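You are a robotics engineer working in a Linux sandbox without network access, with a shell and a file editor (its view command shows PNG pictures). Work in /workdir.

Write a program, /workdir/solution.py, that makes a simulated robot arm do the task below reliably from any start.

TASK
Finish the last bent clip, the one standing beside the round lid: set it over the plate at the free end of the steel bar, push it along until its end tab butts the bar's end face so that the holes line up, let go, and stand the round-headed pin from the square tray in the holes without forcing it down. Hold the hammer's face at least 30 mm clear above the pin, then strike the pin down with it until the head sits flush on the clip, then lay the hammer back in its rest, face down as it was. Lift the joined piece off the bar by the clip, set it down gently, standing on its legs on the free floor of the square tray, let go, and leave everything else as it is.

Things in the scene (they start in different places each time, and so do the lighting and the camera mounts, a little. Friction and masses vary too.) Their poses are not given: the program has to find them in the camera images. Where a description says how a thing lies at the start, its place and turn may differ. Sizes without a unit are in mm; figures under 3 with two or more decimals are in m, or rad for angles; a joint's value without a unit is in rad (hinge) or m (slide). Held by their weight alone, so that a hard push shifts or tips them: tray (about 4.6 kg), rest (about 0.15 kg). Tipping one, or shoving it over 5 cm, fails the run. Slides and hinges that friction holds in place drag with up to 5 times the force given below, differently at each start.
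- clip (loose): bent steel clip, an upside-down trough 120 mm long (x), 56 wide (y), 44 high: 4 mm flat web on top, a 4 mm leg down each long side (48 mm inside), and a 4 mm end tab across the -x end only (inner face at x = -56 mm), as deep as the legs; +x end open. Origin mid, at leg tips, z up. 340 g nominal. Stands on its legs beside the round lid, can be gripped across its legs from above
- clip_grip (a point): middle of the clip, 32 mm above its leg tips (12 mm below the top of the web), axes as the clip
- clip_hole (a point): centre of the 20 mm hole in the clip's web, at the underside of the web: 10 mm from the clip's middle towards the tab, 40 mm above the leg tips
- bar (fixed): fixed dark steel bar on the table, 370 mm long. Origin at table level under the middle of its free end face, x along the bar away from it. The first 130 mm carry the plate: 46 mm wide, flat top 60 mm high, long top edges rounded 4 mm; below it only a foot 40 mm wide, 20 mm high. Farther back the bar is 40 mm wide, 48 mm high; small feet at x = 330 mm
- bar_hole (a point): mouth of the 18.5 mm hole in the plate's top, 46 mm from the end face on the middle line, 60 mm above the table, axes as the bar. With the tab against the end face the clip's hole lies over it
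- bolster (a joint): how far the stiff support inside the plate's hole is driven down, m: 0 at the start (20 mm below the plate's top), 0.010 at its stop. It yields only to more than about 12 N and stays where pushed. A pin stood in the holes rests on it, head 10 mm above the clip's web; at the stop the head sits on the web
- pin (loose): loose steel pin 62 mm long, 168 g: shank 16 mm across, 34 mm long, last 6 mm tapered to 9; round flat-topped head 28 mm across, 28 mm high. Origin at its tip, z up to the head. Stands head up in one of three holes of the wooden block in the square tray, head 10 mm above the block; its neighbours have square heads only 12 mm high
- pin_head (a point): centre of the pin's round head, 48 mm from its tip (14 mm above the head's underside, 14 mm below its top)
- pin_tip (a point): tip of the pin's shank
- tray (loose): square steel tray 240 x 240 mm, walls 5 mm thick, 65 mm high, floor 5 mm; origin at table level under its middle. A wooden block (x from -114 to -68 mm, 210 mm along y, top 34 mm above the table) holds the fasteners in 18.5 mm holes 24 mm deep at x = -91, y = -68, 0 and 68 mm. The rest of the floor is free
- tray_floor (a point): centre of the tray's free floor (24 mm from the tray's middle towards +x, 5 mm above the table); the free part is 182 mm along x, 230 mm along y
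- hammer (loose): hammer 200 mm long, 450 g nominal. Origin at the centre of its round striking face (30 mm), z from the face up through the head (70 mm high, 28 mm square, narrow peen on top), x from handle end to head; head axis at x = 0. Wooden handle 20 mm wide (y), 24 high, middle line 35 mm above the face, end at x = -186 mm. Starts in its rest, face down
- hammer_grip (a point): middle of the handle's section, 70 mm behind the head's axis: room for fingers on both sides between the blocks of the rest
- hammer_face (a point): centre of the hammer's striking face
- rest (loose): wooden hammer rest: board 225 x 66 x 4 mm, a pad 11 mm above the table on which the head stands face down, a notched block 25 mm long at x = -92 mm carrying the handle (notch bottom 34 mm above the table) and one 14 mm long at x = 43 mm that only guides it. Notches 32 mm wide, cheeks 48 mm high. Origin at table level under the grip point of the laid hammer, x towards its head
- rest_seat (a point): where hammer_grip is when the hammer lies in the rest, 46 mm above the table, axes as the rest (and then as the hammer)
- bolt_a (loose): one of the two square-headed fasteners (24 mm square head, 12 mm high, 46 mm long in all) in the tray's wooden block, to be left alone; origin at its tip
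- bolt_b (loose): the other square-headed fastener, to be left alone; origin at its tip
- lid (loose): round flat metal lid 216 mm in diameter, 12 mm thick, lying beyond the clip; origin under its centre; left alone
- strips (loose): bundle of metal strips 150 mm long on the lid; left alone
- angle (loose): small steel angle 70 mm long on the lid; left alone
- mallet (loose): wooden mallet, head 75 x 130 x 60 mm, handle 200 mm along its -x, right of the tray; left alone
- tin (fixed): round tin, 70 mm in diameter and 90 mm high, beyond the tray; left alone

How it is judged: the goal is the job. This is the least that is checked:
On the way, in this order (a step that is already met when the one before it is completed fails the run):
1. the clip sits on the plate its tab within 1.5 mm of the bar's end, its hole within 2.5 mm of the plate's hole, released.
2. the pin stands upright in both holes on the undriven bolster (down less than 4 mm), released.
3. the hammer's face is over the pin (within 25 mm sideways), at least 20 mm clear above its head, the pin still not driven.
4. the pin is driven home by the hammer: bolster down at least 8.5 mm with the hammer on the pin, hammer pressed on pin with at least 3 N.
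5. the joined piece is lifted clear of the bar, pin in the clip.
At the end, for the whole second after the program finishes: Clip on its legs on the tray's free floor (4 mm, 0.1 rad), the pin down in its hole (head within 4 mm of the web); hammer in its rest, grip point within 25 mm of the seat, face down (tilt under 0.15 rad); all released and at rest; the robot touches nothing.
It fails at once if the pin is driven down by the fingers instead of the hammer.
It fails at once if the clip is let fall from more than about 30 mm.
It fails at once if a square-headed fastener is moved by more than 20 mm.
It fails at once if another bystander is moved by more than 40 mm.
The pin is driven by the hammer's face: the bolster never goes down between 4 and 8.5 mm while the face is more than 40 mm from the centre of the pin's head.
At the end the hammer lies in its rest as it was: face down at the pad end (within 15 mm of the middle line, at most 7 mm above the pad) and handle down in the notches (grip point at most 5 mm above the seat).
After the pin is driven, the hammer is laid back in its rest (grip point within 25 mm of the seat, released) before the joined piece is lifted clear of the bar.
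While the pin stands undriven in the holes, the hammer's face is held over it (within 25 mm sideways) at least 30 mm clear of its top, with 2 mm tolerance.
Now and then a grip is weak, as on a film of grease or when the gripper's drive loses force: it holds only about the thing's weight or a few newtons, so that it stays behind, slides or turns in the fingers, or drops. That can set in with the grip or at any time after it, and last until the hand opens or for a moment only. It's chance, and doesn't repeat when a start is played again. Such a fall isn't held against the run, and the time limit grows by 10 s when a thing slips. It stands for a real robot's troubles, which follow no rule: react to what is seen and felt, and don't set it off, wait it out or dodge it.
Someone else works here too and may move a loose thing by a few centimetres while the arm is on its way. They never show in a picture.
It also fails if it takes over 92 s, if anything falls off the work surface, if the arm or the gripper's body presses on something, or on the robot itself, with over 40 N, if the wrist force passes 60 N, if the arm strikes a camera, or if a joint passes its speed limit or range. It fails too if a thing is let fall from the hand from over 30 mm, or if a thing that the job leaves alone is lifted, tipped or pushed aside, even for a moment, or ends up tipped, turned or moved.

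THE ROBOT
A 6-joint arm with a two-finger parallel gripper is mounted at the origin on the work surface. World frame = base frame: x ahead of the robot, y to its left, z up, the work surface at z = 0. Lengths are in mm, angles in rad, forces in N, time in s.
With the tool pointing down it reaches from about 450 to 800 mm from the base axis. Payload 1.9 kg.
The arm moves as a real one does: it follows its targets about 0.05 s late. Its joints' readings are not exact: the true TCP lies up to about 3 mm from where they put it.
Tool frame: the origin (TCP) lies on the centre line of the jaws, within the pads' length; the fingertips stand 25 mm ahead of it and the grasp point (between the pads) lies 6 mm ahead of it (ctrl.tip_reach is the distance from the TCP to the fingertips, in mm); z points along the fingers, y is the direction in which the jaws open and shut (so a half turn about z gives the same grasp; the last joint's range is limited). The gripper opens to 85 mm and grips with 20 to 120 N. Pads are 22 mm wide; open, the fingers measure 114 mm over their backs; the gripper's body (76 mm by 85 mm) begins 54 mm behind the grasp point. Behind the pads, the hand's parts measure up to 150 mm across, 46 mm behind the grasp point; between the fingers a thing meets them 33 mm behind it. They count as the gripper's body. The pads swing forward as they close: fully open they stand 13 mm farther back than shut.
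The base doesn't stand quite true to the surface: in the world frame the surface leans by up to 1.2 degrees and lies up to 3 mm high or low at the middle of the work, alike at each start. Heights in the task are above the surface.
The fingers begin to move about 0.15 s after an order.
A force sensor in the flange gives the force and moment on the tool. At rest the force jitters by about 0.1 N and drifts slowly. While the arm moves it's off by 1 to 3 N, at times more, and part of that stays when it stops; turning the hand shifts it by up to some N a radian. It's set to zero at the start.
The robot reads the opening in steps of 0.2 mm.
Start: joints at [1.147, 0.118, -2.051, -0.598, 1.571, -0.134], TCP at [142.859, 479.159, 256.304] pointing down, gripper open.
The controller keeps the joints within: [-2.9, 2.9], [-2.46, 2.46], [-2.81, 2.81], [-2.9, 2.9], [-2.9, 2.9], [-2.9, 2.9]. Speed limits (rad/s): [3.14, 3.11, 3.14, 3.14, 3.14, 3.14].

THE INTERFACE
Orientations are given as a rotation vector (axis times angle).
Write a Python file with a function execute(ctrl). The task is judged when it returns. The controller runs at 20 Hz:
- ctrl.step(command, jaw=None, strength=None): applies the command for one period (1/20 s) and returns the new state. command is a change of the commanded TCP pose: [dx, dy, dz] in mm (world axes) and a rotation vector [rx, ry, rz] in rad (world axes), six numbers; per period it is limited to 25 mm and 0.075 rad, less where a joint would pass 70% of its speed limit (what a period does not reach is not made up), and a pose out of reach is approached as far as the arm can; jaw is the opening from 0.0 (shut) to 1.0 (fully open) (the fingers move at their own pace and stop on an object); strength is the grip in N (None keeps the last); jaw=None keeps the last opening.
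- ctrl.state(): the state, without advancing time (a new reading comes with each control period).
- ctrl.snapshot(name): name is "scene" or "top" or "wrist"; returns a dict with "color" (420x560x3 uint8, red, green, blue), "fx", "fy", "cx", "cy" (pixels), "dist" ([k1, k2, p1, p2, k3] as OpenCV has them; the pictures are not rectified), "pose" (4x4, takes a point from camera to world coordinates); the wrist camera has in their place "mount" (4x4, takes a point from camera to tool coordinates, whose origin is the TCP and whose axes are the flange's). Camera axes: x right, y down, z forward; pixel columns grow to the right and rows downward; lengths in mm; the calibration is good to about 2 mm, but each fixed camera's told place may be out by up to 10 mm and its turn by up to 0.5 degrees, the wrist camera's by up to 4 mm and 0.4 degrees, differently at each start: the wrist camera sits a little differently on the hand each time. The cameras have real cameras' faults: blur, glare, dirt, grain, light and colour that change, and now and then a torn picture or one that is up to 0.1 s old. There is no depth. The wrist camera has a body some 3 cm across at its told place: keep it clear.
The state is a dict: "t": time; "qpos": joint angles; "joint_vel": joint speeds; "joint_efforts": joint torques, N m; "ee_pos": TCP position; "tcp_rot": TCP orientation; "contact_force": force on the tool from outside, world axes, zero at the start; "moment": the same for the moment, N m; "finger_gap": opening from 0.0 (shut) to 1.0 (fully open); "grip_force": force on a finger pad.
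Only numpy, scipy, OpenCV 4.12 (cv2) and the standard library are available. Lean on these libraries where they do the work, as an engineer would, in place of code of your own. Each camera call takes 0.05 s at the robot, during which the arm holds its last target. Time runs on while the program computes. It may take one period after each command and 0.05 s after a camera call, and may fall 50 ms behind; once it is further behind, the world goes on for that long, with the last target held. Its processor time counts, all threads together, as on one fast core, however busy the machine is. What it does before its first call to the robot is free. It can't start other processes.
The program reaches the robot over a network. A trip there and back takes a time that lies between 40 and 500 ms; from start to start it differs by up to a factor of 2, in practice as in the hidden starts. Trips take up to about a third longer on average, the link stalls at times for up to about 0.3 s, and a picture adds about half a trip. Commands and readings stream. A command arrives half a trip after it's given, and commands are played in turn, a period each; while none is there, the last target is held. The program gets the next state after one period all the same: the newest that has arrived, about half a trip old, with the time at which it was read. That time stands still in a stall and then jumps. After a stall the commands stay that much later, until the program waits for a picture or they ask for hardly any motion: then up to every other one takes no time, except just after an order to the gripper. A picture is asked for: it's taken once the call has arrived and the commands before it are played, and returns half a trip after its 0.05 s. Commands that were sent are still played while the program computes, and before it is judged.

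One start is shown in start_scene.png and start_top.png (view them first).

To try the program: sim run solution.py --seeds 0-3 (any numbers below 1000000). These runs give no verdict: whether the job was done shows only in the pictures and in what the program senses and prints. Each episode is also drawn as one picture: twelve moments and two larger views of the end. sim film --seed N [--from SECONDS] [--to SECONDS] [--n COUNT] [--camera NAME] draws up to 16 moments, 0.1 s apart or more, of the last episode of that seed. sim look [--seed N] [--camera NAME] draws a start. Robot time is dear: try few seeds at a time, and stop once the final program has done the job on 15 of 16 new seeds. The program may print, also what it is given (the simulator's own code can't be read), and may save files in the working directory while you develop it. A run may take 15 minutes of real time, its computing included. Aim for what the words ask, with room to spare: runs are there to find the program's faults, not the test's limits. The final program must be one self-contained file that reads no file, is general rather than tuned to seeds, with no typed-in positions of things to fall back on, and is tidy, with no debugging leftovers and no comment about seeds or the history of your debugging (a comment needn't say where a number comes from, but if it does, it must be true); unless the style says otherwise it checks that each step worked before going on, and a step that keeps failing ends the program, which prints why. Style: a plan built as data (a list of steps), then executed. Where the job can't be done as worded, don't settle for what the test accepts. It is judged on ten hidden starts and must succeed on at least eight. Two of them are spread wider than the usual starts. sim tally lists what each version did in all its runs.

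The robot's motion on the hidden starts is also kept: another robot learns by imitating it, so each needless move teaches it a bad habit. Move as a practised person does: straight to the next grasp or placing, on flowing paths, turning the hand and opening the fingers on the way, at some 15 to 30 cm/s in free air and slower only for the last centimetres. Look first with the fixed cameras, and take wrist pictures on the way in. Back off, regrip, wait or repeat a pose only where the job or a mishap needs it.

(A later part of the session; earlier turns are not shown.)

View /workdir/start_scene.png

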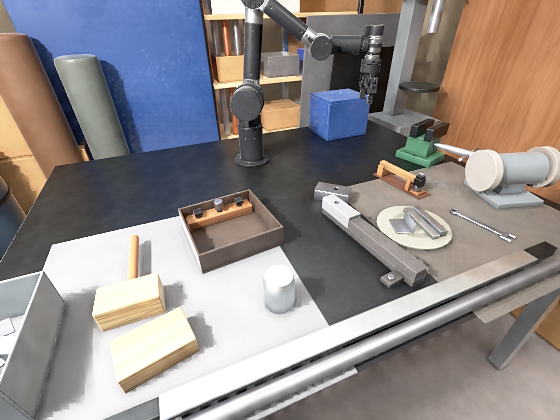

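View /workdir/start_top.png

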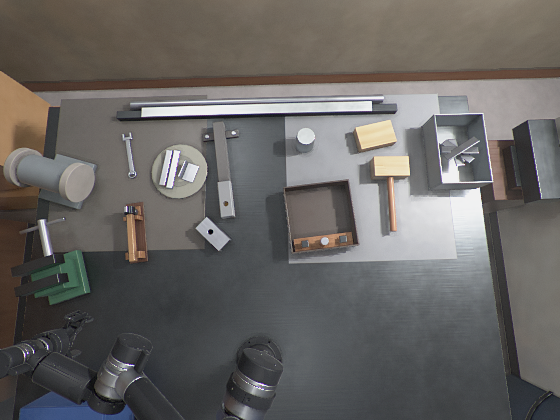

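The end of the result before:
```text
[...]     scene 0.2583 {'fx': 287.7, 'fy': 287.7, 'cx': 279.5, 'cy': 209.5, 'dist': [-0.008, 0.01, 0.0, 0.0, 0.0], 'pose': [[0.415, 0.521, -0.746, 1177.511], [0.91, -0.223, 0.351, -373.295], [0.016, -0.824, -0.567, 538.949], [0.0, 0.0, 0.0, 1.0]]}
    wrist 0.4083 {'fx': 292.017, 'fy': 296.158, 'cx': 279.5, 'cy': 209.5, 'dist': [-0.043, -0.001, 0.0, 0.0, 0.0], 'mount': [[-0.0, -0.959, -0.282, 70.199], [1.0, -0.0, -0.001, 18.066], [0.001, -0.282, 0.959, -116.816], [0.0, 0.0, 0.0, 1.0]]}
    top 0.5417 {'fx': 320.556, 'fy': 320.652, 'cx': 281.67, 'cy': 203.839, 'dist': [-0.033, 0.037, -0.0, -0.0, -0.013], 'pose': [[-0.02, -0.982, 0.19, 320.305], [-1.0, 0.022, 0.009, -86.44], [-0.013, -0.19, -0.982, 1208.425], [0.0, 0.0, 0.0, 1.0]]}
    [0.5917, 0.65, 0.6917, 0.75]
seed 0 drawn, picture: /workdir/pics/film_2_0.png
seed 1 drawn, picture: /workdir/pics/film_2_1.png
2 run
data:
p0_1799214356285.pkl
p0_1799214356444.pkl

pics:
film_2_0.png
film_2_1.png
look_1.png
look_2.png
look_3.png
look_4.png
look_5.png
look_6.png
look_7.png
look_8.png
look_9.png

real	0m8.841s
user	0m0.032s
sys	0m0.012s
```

```bash
cd /workdir; rm data/*; cat > dev/probe0.py <<'E'
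import numpy as np, pickle, time, os
def execute(ctrl):
    out={'s':ctrl.state(),'snaps':[]}; ts=[]
    for n in ['top','scene','wrist','top']:
        p=ctrl.snapshot(n); out['snaps'].append((n,p)); ts.append(ctrl.state()['t'])
    f='data/tmp_%d.pkl'%(time.time()*1e6)
    pickle.dump(out,open(f,'wb')); print('FILE',f,np.round(np.diff(ts),2))
E
cat > dev/run.py <<'E'
import subprocess,sys,re,os
prog,seeds,tag=sys.argv[1:4]
o=subprocess.run(['sim','run',prog,'--seeds',seeds],capture_output=True,text=True,cwd='/workdir'); t=o.stdout+o.stderr
seed=None
for l in t.splitlines():
    m=re.match(r'seed (\d+):',l)
    if m: seed=m.group(1)
    m=re.search(r'FILE (\S+)',l)
    if m: os.rename('/workdir/'+m.group(1),f'/workdir/data/{tag}_{seed}.pkl')
print(t)
open('/workdir/data/log.txt','a').write(f'==== {prog} {seeds} {tag}\n'+t)
E
python3 dev/run.py dev/probe0.py 0-23 s | grep FILE | cut -c35-
python3 -c "
import cv2,numpy as np,pickle
T=[pickle.load(open(f'data/s_{i}.pkl','rb'))['snaps'][0][1]['color'][90:320,90:400,::-1] for i in range(24)]
cv2.imwrite('m.png',np.vstack([np.hstack(T[k*6:k*6+6]) for k in range(4)]))
T=[cv2.resize(pickle.load(open(f'data/s_{i}.pkl','rb'))['snaps'][2][1]['color'][...,::-1],None,fx=.55,fy=.55,interpolation=cv2.INTER_AREA) for i in range(24)]
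cv2.imwrite('m2.png',np.vstack([np.hstack(T[k*6:k*6+6]) for k in range(4)]))
"
```

View /workdir/m.png

View /workdir/m2.png

```text
.pkl [0.16 0.17 0.14]
.pkl [0.15 0.15 0.13]
.pkl [0.14 0.12 0.13]
.pkl [0.12 0.12 0.12]
.pkl [0.13 0.12 0.14]
.pkl [0.28 0.11 0.13]
.pkl [0.17 0.12 0.12]
.pkl [0.15 0.13 0.15]
.pkl [0.17 0.13 0.16]
.pkl [0.12 0.13 0.15]
.pkl [0.12 0.12 0.11]
.pkl [0.12 0.12 0.22]
.pkl [0.18 0.13 0.18]
.pkl [0.12 0.12 0.12]
.pkl [0.11 0.12 0.1 ]
.pkl [0.12 0.11 0.12]
.pkl [0.13 0.16 0.14]
.pkl [0.13 0.13 0.13]
.pkl [0.11 0.12 0.12]
.pkl [0.13 0.14 0.13]
.pkl [0.12 0.12 0.12]
.pkl [0.12 0.12 0.12]
.pkl [0.12 0.18 0.12]
.pkl [0.12 0.12 0.12]
```

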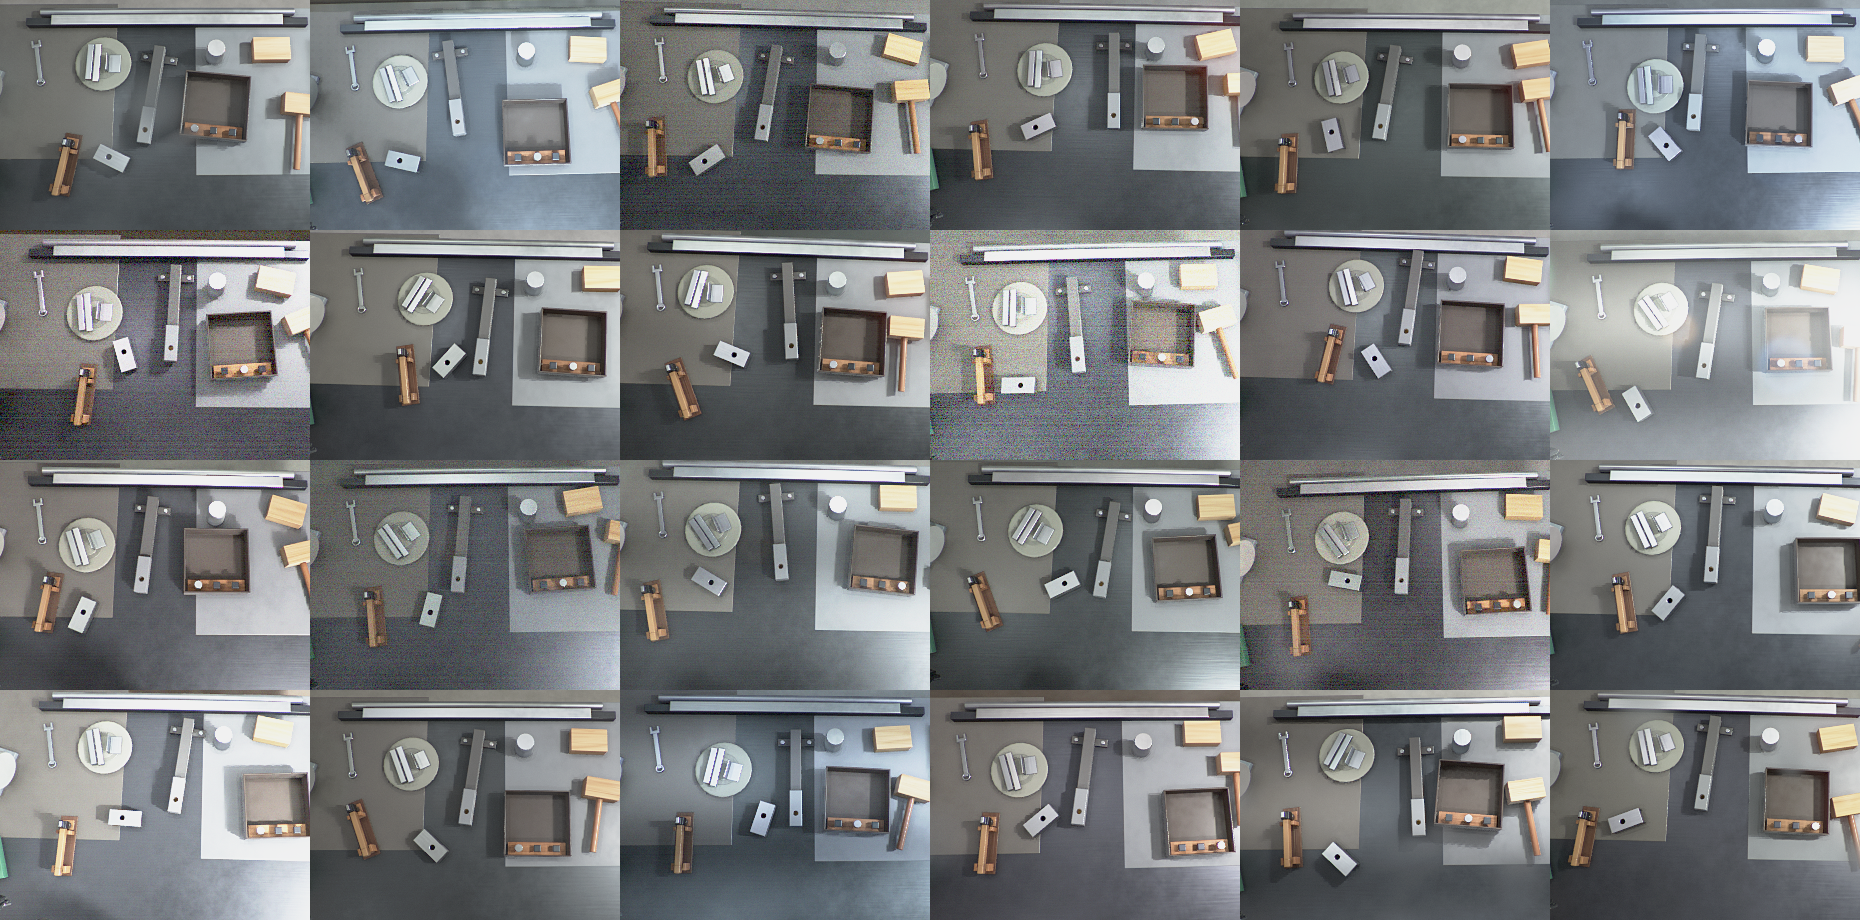

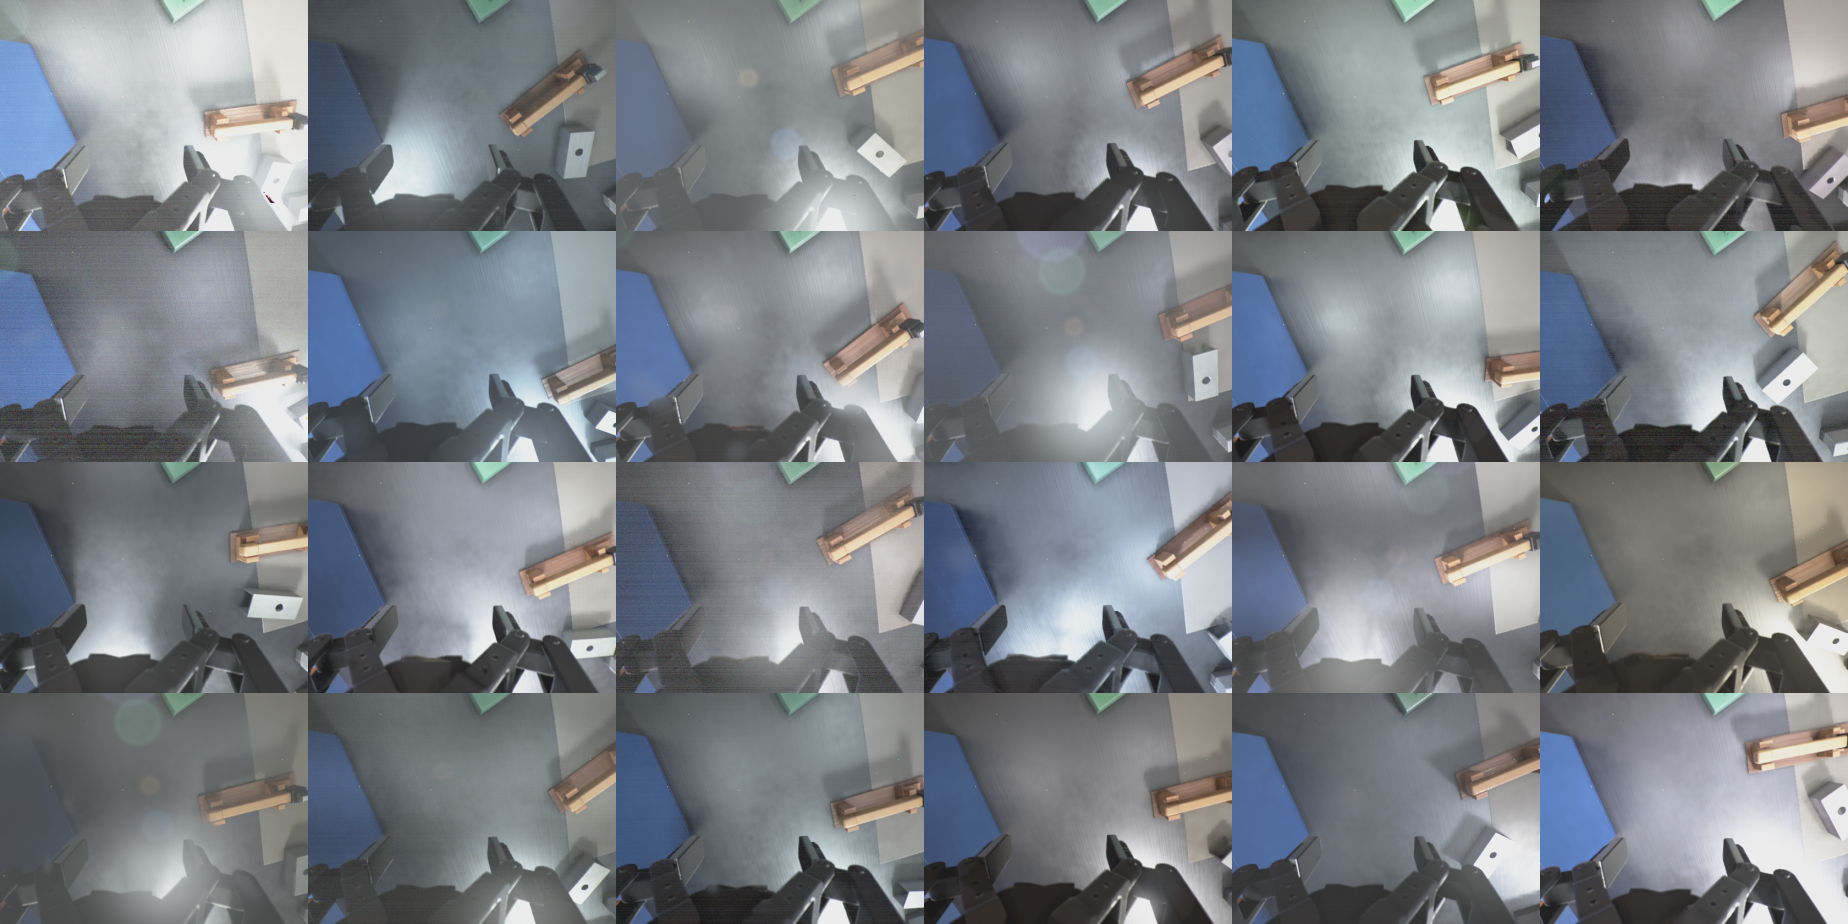

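```bash
cd /workdir; python3 -c "
import cv2,numpy as np,pickle
W=[pickle.load(open(f'data/s_{i}.pkl','rb'))['snaps'][2][1] for i in range(24)]
print(np.std([w['mount'] for w in W],0).round(3), set(w['fx'] for w in W))
T=[cv2.resize((255*(W[i]['color'][240:420,:,::-1]/255.)**.7).astype('uint8'),None,fx=3,fy=3,interpolation=cv2.INTER_CUBIC) for i in (3,4,12)]
cv2.imwrite('m.png',np.vstack(T))
"
```

View /workdir/m.png

```text
[[0.    0.    0.    0.002]
 [0.    0.    0.    0.004]
 [0.    0.    0.    0.004]
 [0.    0.    0.    0.   ]] {292.0166666666667}
```

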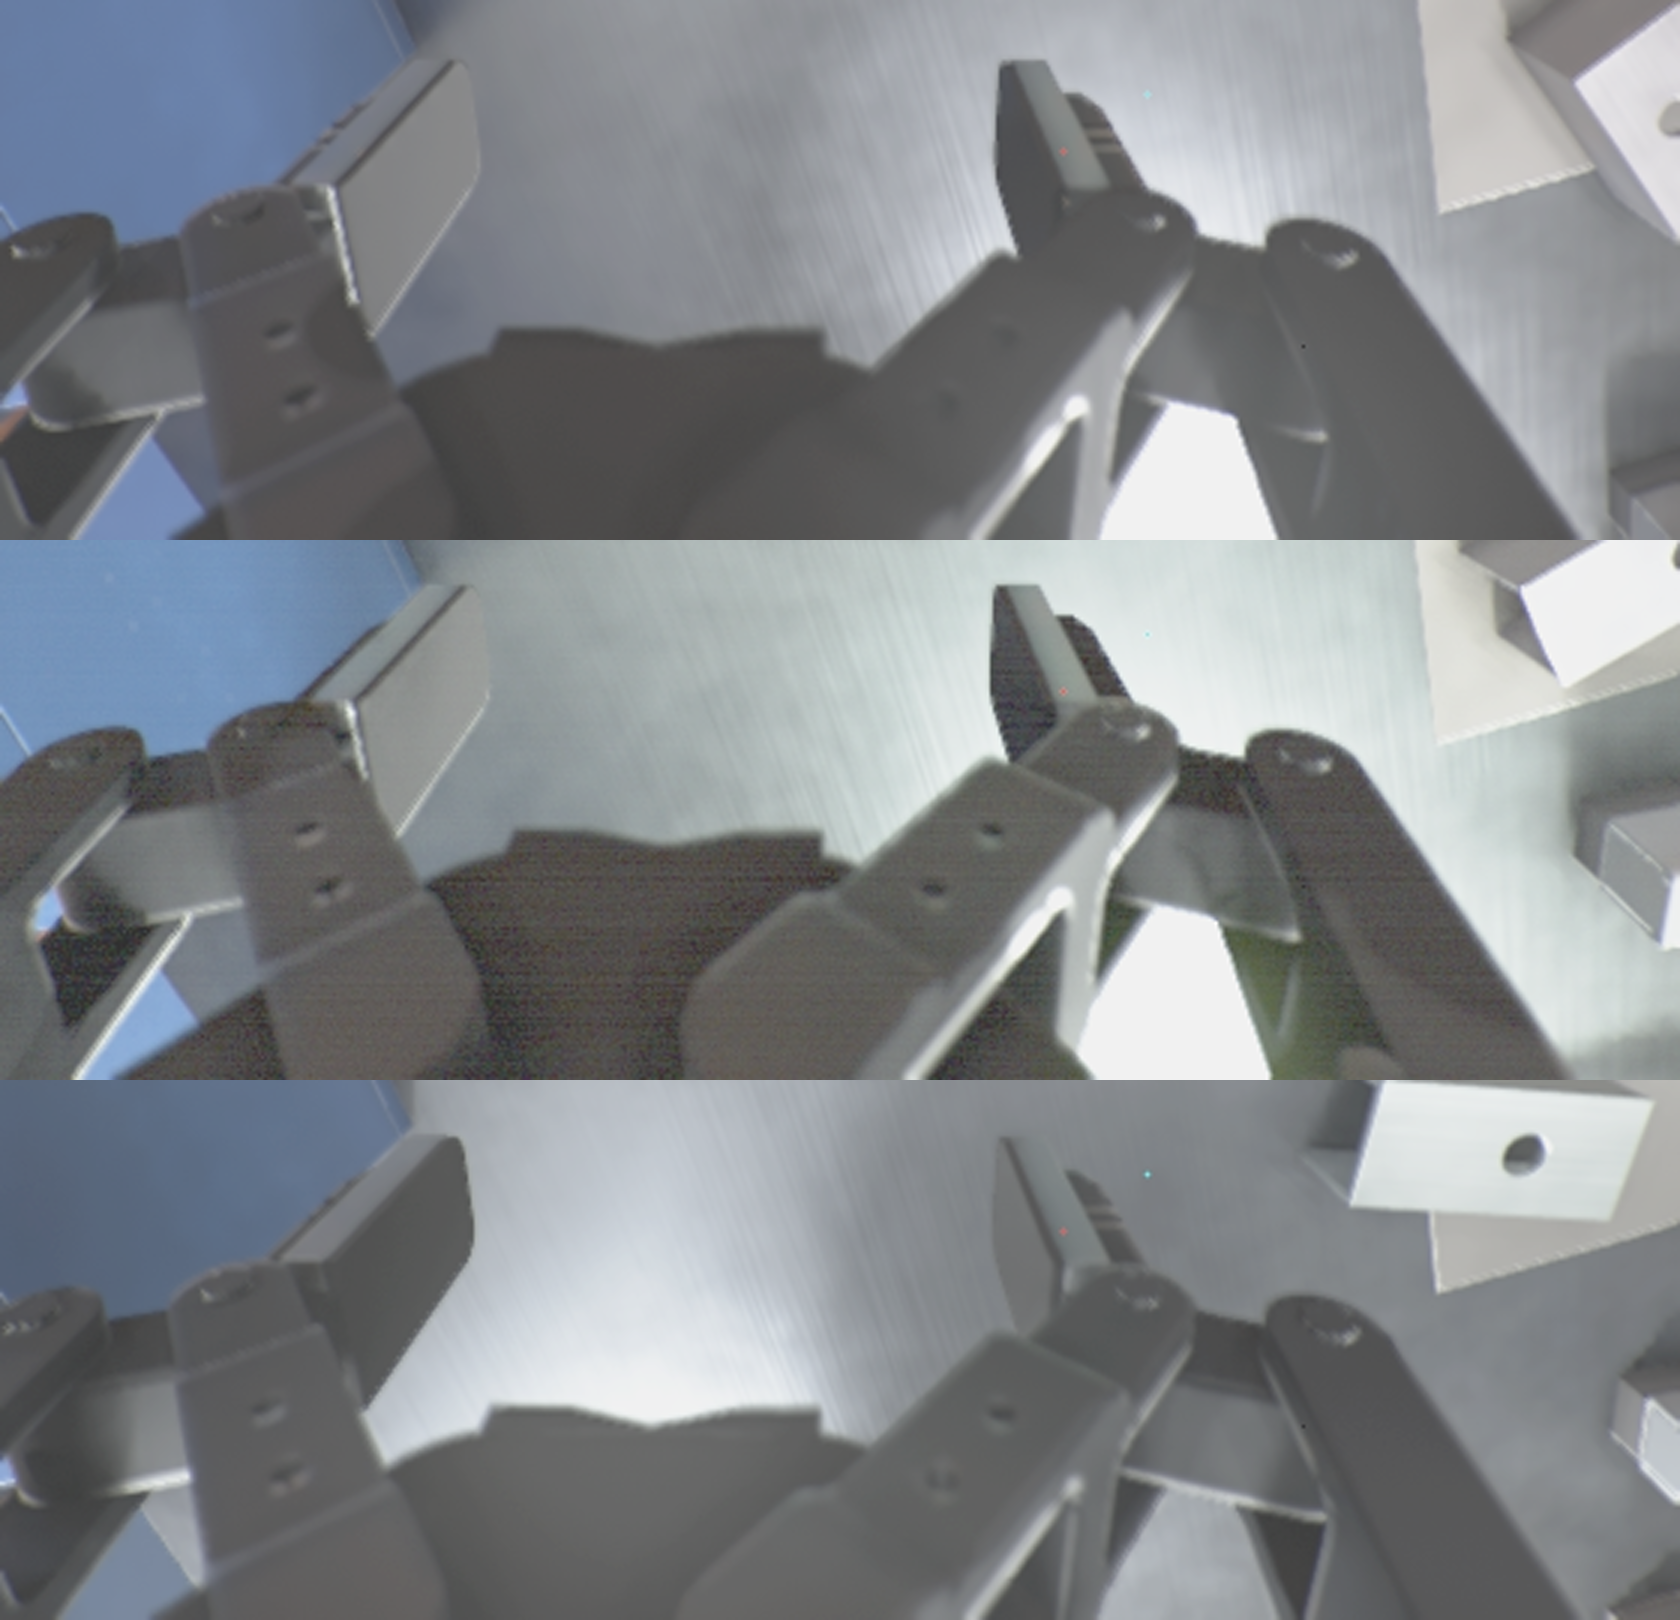

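```bash
cd /workdir; cat > dev/vis.py <<'E'
import cv2
import numpy as np
from scipy import fft
from scipy.spatial.transform import Rotation

cv2.setNumThreads(1)

# ---------------------------------------------------------------- geometry

def frame(pos=(0, 0, 0), yaw=0.0, rotvec=None):
    """4x4 pose from a position and either a yaw or a rotation vector."""
    T = np.eye(4)
    T[:3, :3] = cv2.Rodrigues(np.array((0, 0, yaw) if rotvec is None else rotvec, float))[0]
    T[:3, 3] = pos
    return T


def apply(T, points):
    return np.asarray(points, float) @ T[:3, :3].T + T[:3, 3]


def yaw_of(T):
    return np.arctan2(T[1, 0], T[0, 0])


def turn_of(T):
    return Rotation.from_matrix(T[:3, :3]).as_rotvec()


def wrap(angle):
    return (angle + np.pi) % (2 * np.pi) - np.pi


inv = np.linalg.inv

# ---------------------------------------------------------------- edge models

ANY, BRIGHT, DARK, WOOD = range(4)


class Model:
    """Edge samples of a thing in its own frame, and the boxes that can hide them.

    Outlines run anticlockwise seen from above; `kind` says what lies to their left.
    """

    def __init__(self, edges, boxes=()):
        self.points, self.tangents, self.kind, self.weight = (np.concatenate(c) for c in zip(*edges))
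        self.boxes = np.array(boxes, float).reshape(-1, 3, 2)

    def hides(self, points, eye):
        """Which of the points lie behind one of the boxes, seen from the eye."""
        ray = (eye - points)[:, None, :, None] + 1e-9
        t = (self.boxes + [0.3, -0.3] - points[:, None, :, None]) / ray
        near, far = t.min(3).max(2), t.max(3).min(2)
        return ((near < far) & (far > 0) & (near < 1)).any(1)


def line(a, b, kind=ANY, weight=1.0, step=4.0):
    a, b = np.array(a, float), np.array(b, float)
    length = np.linalg.norm(b - a)
    n = max(int(length / step), 1)
    along = (np.arange(n)[:, None] + 0.5) / n
    return a + along * (b - a), np.tile((b - a) / length, (n, 1)), np.full(n, kind), np.full(n, weight)


def rectangle(x0, x1, y0, y1, z, kind=ANY, weight=1.0, step=4.0):
    c = [(x0, y0, z), (x1, y0, z), (x1, y1, z), (x0, y1, z)]
    return [line(c[i - 1], c[i], kind, weight, step) for i in range(4)]


def circle(x, y, z, radius, kind=ANY, weight=1.0, n=24):
    a = np.arange(n) * 2 * np.pi / n
    c, s = np.cos(a), np.sin(a)
    return (np.c_[x + radius * c, y + radius * s, np.full(n, z)], np.c_[-s, c, np.zeros(n)],
            np.full(n, kind), np.full(n, weight))


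CLIP = Model([*rectangle(-60, 60, -28, 28, 44, BRIGHT), circle(-10, 0, 44, 10, DARK, 1.5)])
BAR = Model([*rectangle(0, 130, -23, 23, 60, BRIGHT), circle(46, 0, 60, 9.25, DARK),
             *rectangle(130, 370, -20, 20, 48, ANY, 0.7)])
TRAY = Model([*rectangle(-114, -68, -105, 105, 34, WOOD), *rectangle(-120, 120, -120, 120, 65, ANY, 0.6)])
REST = Model([*rectangle(-115, 110, -33, 33, 4, WOOD), *rectangle(-116, 56, -10, 10, 58, BRIGHT, 0.7),
              *rectangle(56, 84, -14, 14, 66, DARK, 0.7)])


class View:
    """One undistorted picture with the pose of its camera."""

    def __init__(self, shot, pose):
        self.K = np.array([[shot["fx"], 0, shot["cx"]], [0, shot["fy"], shot["cy"]], [0, 0, 1]])
        self.pose = np.array(pose, float)
        colour = np.ascontiguousarray(shot["color"])
        maps = cv2.initUndistortRectifyMap(self.K, np.array(shot["dist"], float), None, self.K,
                                           colour.shape[1::-1], cv2.CV_32FC1)
        self.rgb = cv2.remap(colour.astype(np.float32), *maps, cv2.INTER_LINEAR, borderMode=cv2.BORDER_REPLICATE)
        self.rgb = cv2.GaussianBlur(self.rgb, (0, 0), 0.7)
        self.grey = cv2.cvtColor(self.rgb, cv2.COLOR_RGB2GRAY)
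        self.wood = cv2.GaussianBlur(self.rgb[..., 0] - self.rgb[..., 2], (0, 0), 0.8)

    def matrix(self, T):
        """3x4 projection of points given in the frame T."""
        return self.K @ (inv(self.pose) @ T)[:3]

    def project(self, T, points):
        P = self.matrix(T)
        h = np.asarray(points, float) @ P[:, :3].T + P[:, 3]
        return h[..., :2] / np.maximum(h[..., 2:], 1.0)

    def flatten(self, image, plane, z, size, cell):
        """The picture as laid out on the plane at height z, in square cells from the frame's origin."""
        H = self.matrix(plane) @ np.array([[cell, 0, 0], [0, cell, 0], [0, 0, z], [0, 0, 1]])
        return cv2.warpPerspective(image, H, size, flags=cv2.INTER_LINEAR | cv2.WARP_INVERSE_MAP,
                                   borderMode=cv2.BORDER_REPLICATE)


def search(view, model, centre, half, yaws, cell, count=1, apart=40.0):
    """Best matches of the model's level edges, within `half` of the frame `centre`, over the yaws."""
    margin = np.linalg.norm(model.points[:, :2], axis=1).max()
    size = tuple(fft.next_fast_len(int(2 * (h + margin) / cell)) for h in half)
    plane = centre @ frame((-cell * (size[0] // 2), -cell * (size[1] // 2), 0))
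    layers = []
    for z, kind in {(p[2], k) for p, t, k in zip(model.points, model.tangents, model.kind) if t[2] == 0}:
        flat = cv2.GaussianBlur(view.flatten(view.wood if kind == WOOD else view.grey, plane, z, size, cell), (0, 0), 0.8)
        g = (cv2.Sobel(flat, -1, 1, 0) + 1j * cv2.Sobel(flat, -1, 0, 1)).astype(np.complex64) / 8
        strength = np.abs(g) + 1e-6
        g /= strength + 1.5 + np.median(strength)
        if kind == ANY:
            g *= g / (np.abs(g) + 1e-6)
        layers.append((fft.fft2(g), kind, (model.points[:, 2] == z) & (model.kind == kind)))
    total = sum(model.weight[pick].sum() for _, _, pick in layers)
    best = np.full(size[::-1], -1.0, np.float32)
    best_yaw = np.zeros_like(best)
    for yaw in yaws:
        spin = np.exp(1j * yaw)
        at = (model.points[:, 0] + 1j * model.points[:, 1]) * spin / cell
        left = (model.tangents[:, 0] + 1j * model.tangents[:, 1]) * spin * 1j
        spectrum = 0
        for picture, kind, pick in layers:
            kernel = np.zeros(size[::-1], np.complex64)
            want = {ANY: left ** 2, DARK: -left}.get(kind, left) * model.weight
            np.add.at(kernel, (np.rint(at.imag[pick]).astype(int), np.rint(at.real[pick]).astype(int)), want[pick])
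            spectrum = spectrum + picture * fft.fft2(kernel).conj()
        score = fft.ifft2(spectrum).real / total
        best_yaw[score > best] = yaw
        best = np.maximum(best, score)
    y, x = np.indices(best.shape) * cell
    best[(abs(x - cell * (size[0] // 2)) > half[0]) | (abs(y - cell * (size[1] // 2)) > half[1])] = -1
    found = []
    for _ in range(count):
        i = np.unravel_index(best.argmax(), best.shape)
        found.append((float(best[i]), plane @ frame((x[i], y[i], 0), best_yaw[i])))
        best[np.hypot(x - x[i], y - y[i]) < apart] = -1
    return found
E
cat > dev/t1.py <<'E'
import sys,pickle,time; sys.path.insert(0,'dev')
from vis import *
T=[]
for i in range(24):
    sn=pickle.load(open(f'data/s_{i}.pkl','rb'))['snaps'][0][1]
    v=View(sn,sn['pose']); im=cv2.resize(v.rgb.astype('uint8')[...,::-1],None,fx=2,fy=2); s=f'{i:2d} '
    t=time.process_time()
    for n,m,yaws in [('clip',CLIP,np.radians(np.arange(-180,180,6))),('bar',BAR,np.radians(np.arange(-60,61,2))),('tray',TRAY,np.radians(np.arange(-60,61,3))),('rest',REST,np.radians(np.arange(-60,61,3)))]:
        f=search(v,m,frame((600,0,0)),(300,650),yaws,4,2,80)
        P=f[0][1]; s+=f'{n} {f[0][0]:.2f}/{f[1][0]:.2f} ({P[0,3]:4.0f},{P[1,3]:4.0f},{np.degrees(yaw_of(P)):4.0f}) '
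        for p in v.project(P,m.points): cv2.circle(im,tuple(np.rint(p*2+.5).astype(int)),0,(0,0,255),-1)
    print(s,round(time.process_time()-t,2)); T.append(im[180:640,180:800])
cv2.imwrite('m.png',np.vstack([np.hstack(T[k*3:k*3+3]) for k in range(4)]))
E
python3 dev/t1.py
```

View /workdir/m.png

```text
 0 clip 0.88/0.77 ( 400, 192,-114) bar 0.77/0.41 ( 452,  80, -10) tray 0.77/0.41 ( 584,-180,  -6) rest 0.70/0.46 ( 384, 360, -12)  1.19
 1 clip 0.90/0.75 ( 380, 288,-102) bar 0.81/0.42 ( 472,  80,   8) tray 0.71/0.30 ( 480,-196,   0) rest 0.70/0.36 ( 348, 444,  21)  1.27
 2 clip 0.87/0.77 ( 384, 284, -54) bar 0.81/0.47 ( 460,  92,  -8) tray 0.71/0.41 ( 544,-192,  -3) rest 0.63/0.36 ( 436, 484,   6)  1.57
 3 clip 0.89/0.79 ( 480, 240, -66) bar 0.86/0.50 ( 480, -44,   2) tray 0.73/0.53 ( 600,-264,   0) rest 0.70/0.41 ( 396, 456,   9)  1.64
 4 clip 0.86/0.80 ( 472, 292,-162) bar 0.83/0.45 ( 456, 116,  -8) tray 0.73/0.50 ( 544,-252,   0) rest 0.69/0.51 ( 368, 464,   3)  1.63
 5 clip 0.89/0.80 ( 440, 188,  42) bar 0.83/0.50 ( 488,  84,  -4) tray 0.75/0.41 ( 540,-224,  -3) rest 0.72/0.40 ( 468, 336,  -3)  1.69
 6 clip 0.89/0.76 ( 512, 148,-162) bar 0.85/0.45 ( 492, -20,  -2) tray 0.68/0.34 ( 552,-276,   6) rest 0.66/0.36 ( 372, 292,  -6)  1.36
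 7 clip 0.90/0.78 ( 484, 120, -36) bar 0.86/0.51 ( 432,   4,  -4) tray 0.74/0.42 ( 564,-328,  -3) rest 0.73/0.51 ( 432, 280,  12)  1.27
 8 clip 0.90/0.79 ( 508, 188,  72) bar 0.86/0.46 ( 496, -32,   4) tray 0.72/0.39 ( 564,-252,  -3) rest 0.71/0.43 ( 384, 368,  21)  1.34
 9 clip 0.88/0.78 ( 424, 300,  90) bar 0.80/0.48 ( 464,  72,   4) tray 0.65/0.31 ( 600,-228,  -3) rest 0.66/0.34 ( 472, 436,   3)  1.53
10 clip 0.91/0.78 ( 464, 108,-144) bar 0.84/0.44 ( 528,   0,  -6) tray 0.74/0.40 ( 572,-240,  -3) rest 0.66/0.39 ( 488, 284,  -9)  1.42
11 clip 0.88/0.76 ( 328, 312,  30) bar 0.82/0.48 ( 416,  72,  -8) tray 0.69/0.38 ( 560,-276,   0) rest 0.68/0.34 ( 404, 488,  24)  1.24
12 clip 0.90/0.79 ( 400, 308, 156) bar 0.83/0.48 ( 480,  96,  -6) tray 0.77/0.35 ( 600,-176,   0) rest 0.69/0.36 ( 452, 440,  -9)  1.23
13 clip 0.89/0.76 ( 424, 184, -12) bar 0.78/0.54 ( 488,  84,  -4) tray 0.59/0.31 ( 604,-296,   3) rest 0.64/0.38 ( 404, 400,   6)  1.18
14 clip 0.84/0.76 ( 496, 288,  60) bar 0.83/0.45 ( 508,  24,   6) tray 0.72/0.38 ( 588,-348,  -6) rest 0.71/0.35 ( 388, 492,  12)  1.04
15 clip 0.91/0.77 ( 496, 156, 114) bar 0.82/0.51 ( 452,  16,  -8) tray 0.69/0.36 ( 564,-304,   6) rest 0.69/0.36 ( 440, 452,  21)  1.1
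16 clip 0.86/0.77 ( 544, 244,  78) bar 0.81/0.47 ( 488,  36,  -4) tray 0.65/0.32 ( 524,-308,   3) rest 0.67/0.43 ( 384, 420,   3)  1.1
17 clip 0.89/0.79 ( 424, 204, 144) bar 0.86/0.50 ( 500,  48,  -2) tray 0.78/0.38 ( 552,-376,   0) rest 0.73/0.48 ( 428, 376,  12)  1.19
18 clip 0.90/0.80 ( 476, 176, -90) bar 0.86/0.49 ( 496,  -4,  -8) tray 0.72/0.34 ( 532,-376,   3) rest 0.68/0.37 ( 372, 400,  -3)  1.1
19 clip 0.89/0.79 ( 412, 168,  48) bar 0.83/0.45 ( 488,  48,  -8) tray 0.82/0.39 ( 492,-216,   0) rest 0.68/0.48 ( 480, 436,  21)  1.18
20 clip 0.90/0.78 ( 484,  72, 162) bar 0.86/0.48 ( 460, -48,   0) tray 0.72/0.42 ( 556,-272,  -3) rest 0.64/0.49 ( 400, 368,   0)  1.17
21 clip 0.90/0.79 ( 516, 200, 132) bar 0.84/0.47 ( 500,  68,  -8) tray 0.75/0.38 ( 500,-372,   3) rest 0.68/0.37 ( 444, 396,  -3)  1.12
22 clip 0.91/0.78 ( 352, 256,-132) bar 0.86/0.52 ( 432, -28,   2) tray 0.73/0.38 ( 580,-208,  -6) rest 0.72/0.44 ( 440, 444,   3)  1.18
23 clip 0.87/0.79 ( 464, 340, -66) bar 0.84/0.44 ( 512,  60,  -8) tray 0.74/0.40 ( 544,-292,  -3) rest 0.69/0.37 ( 408, 496,  -6)  1.16
```

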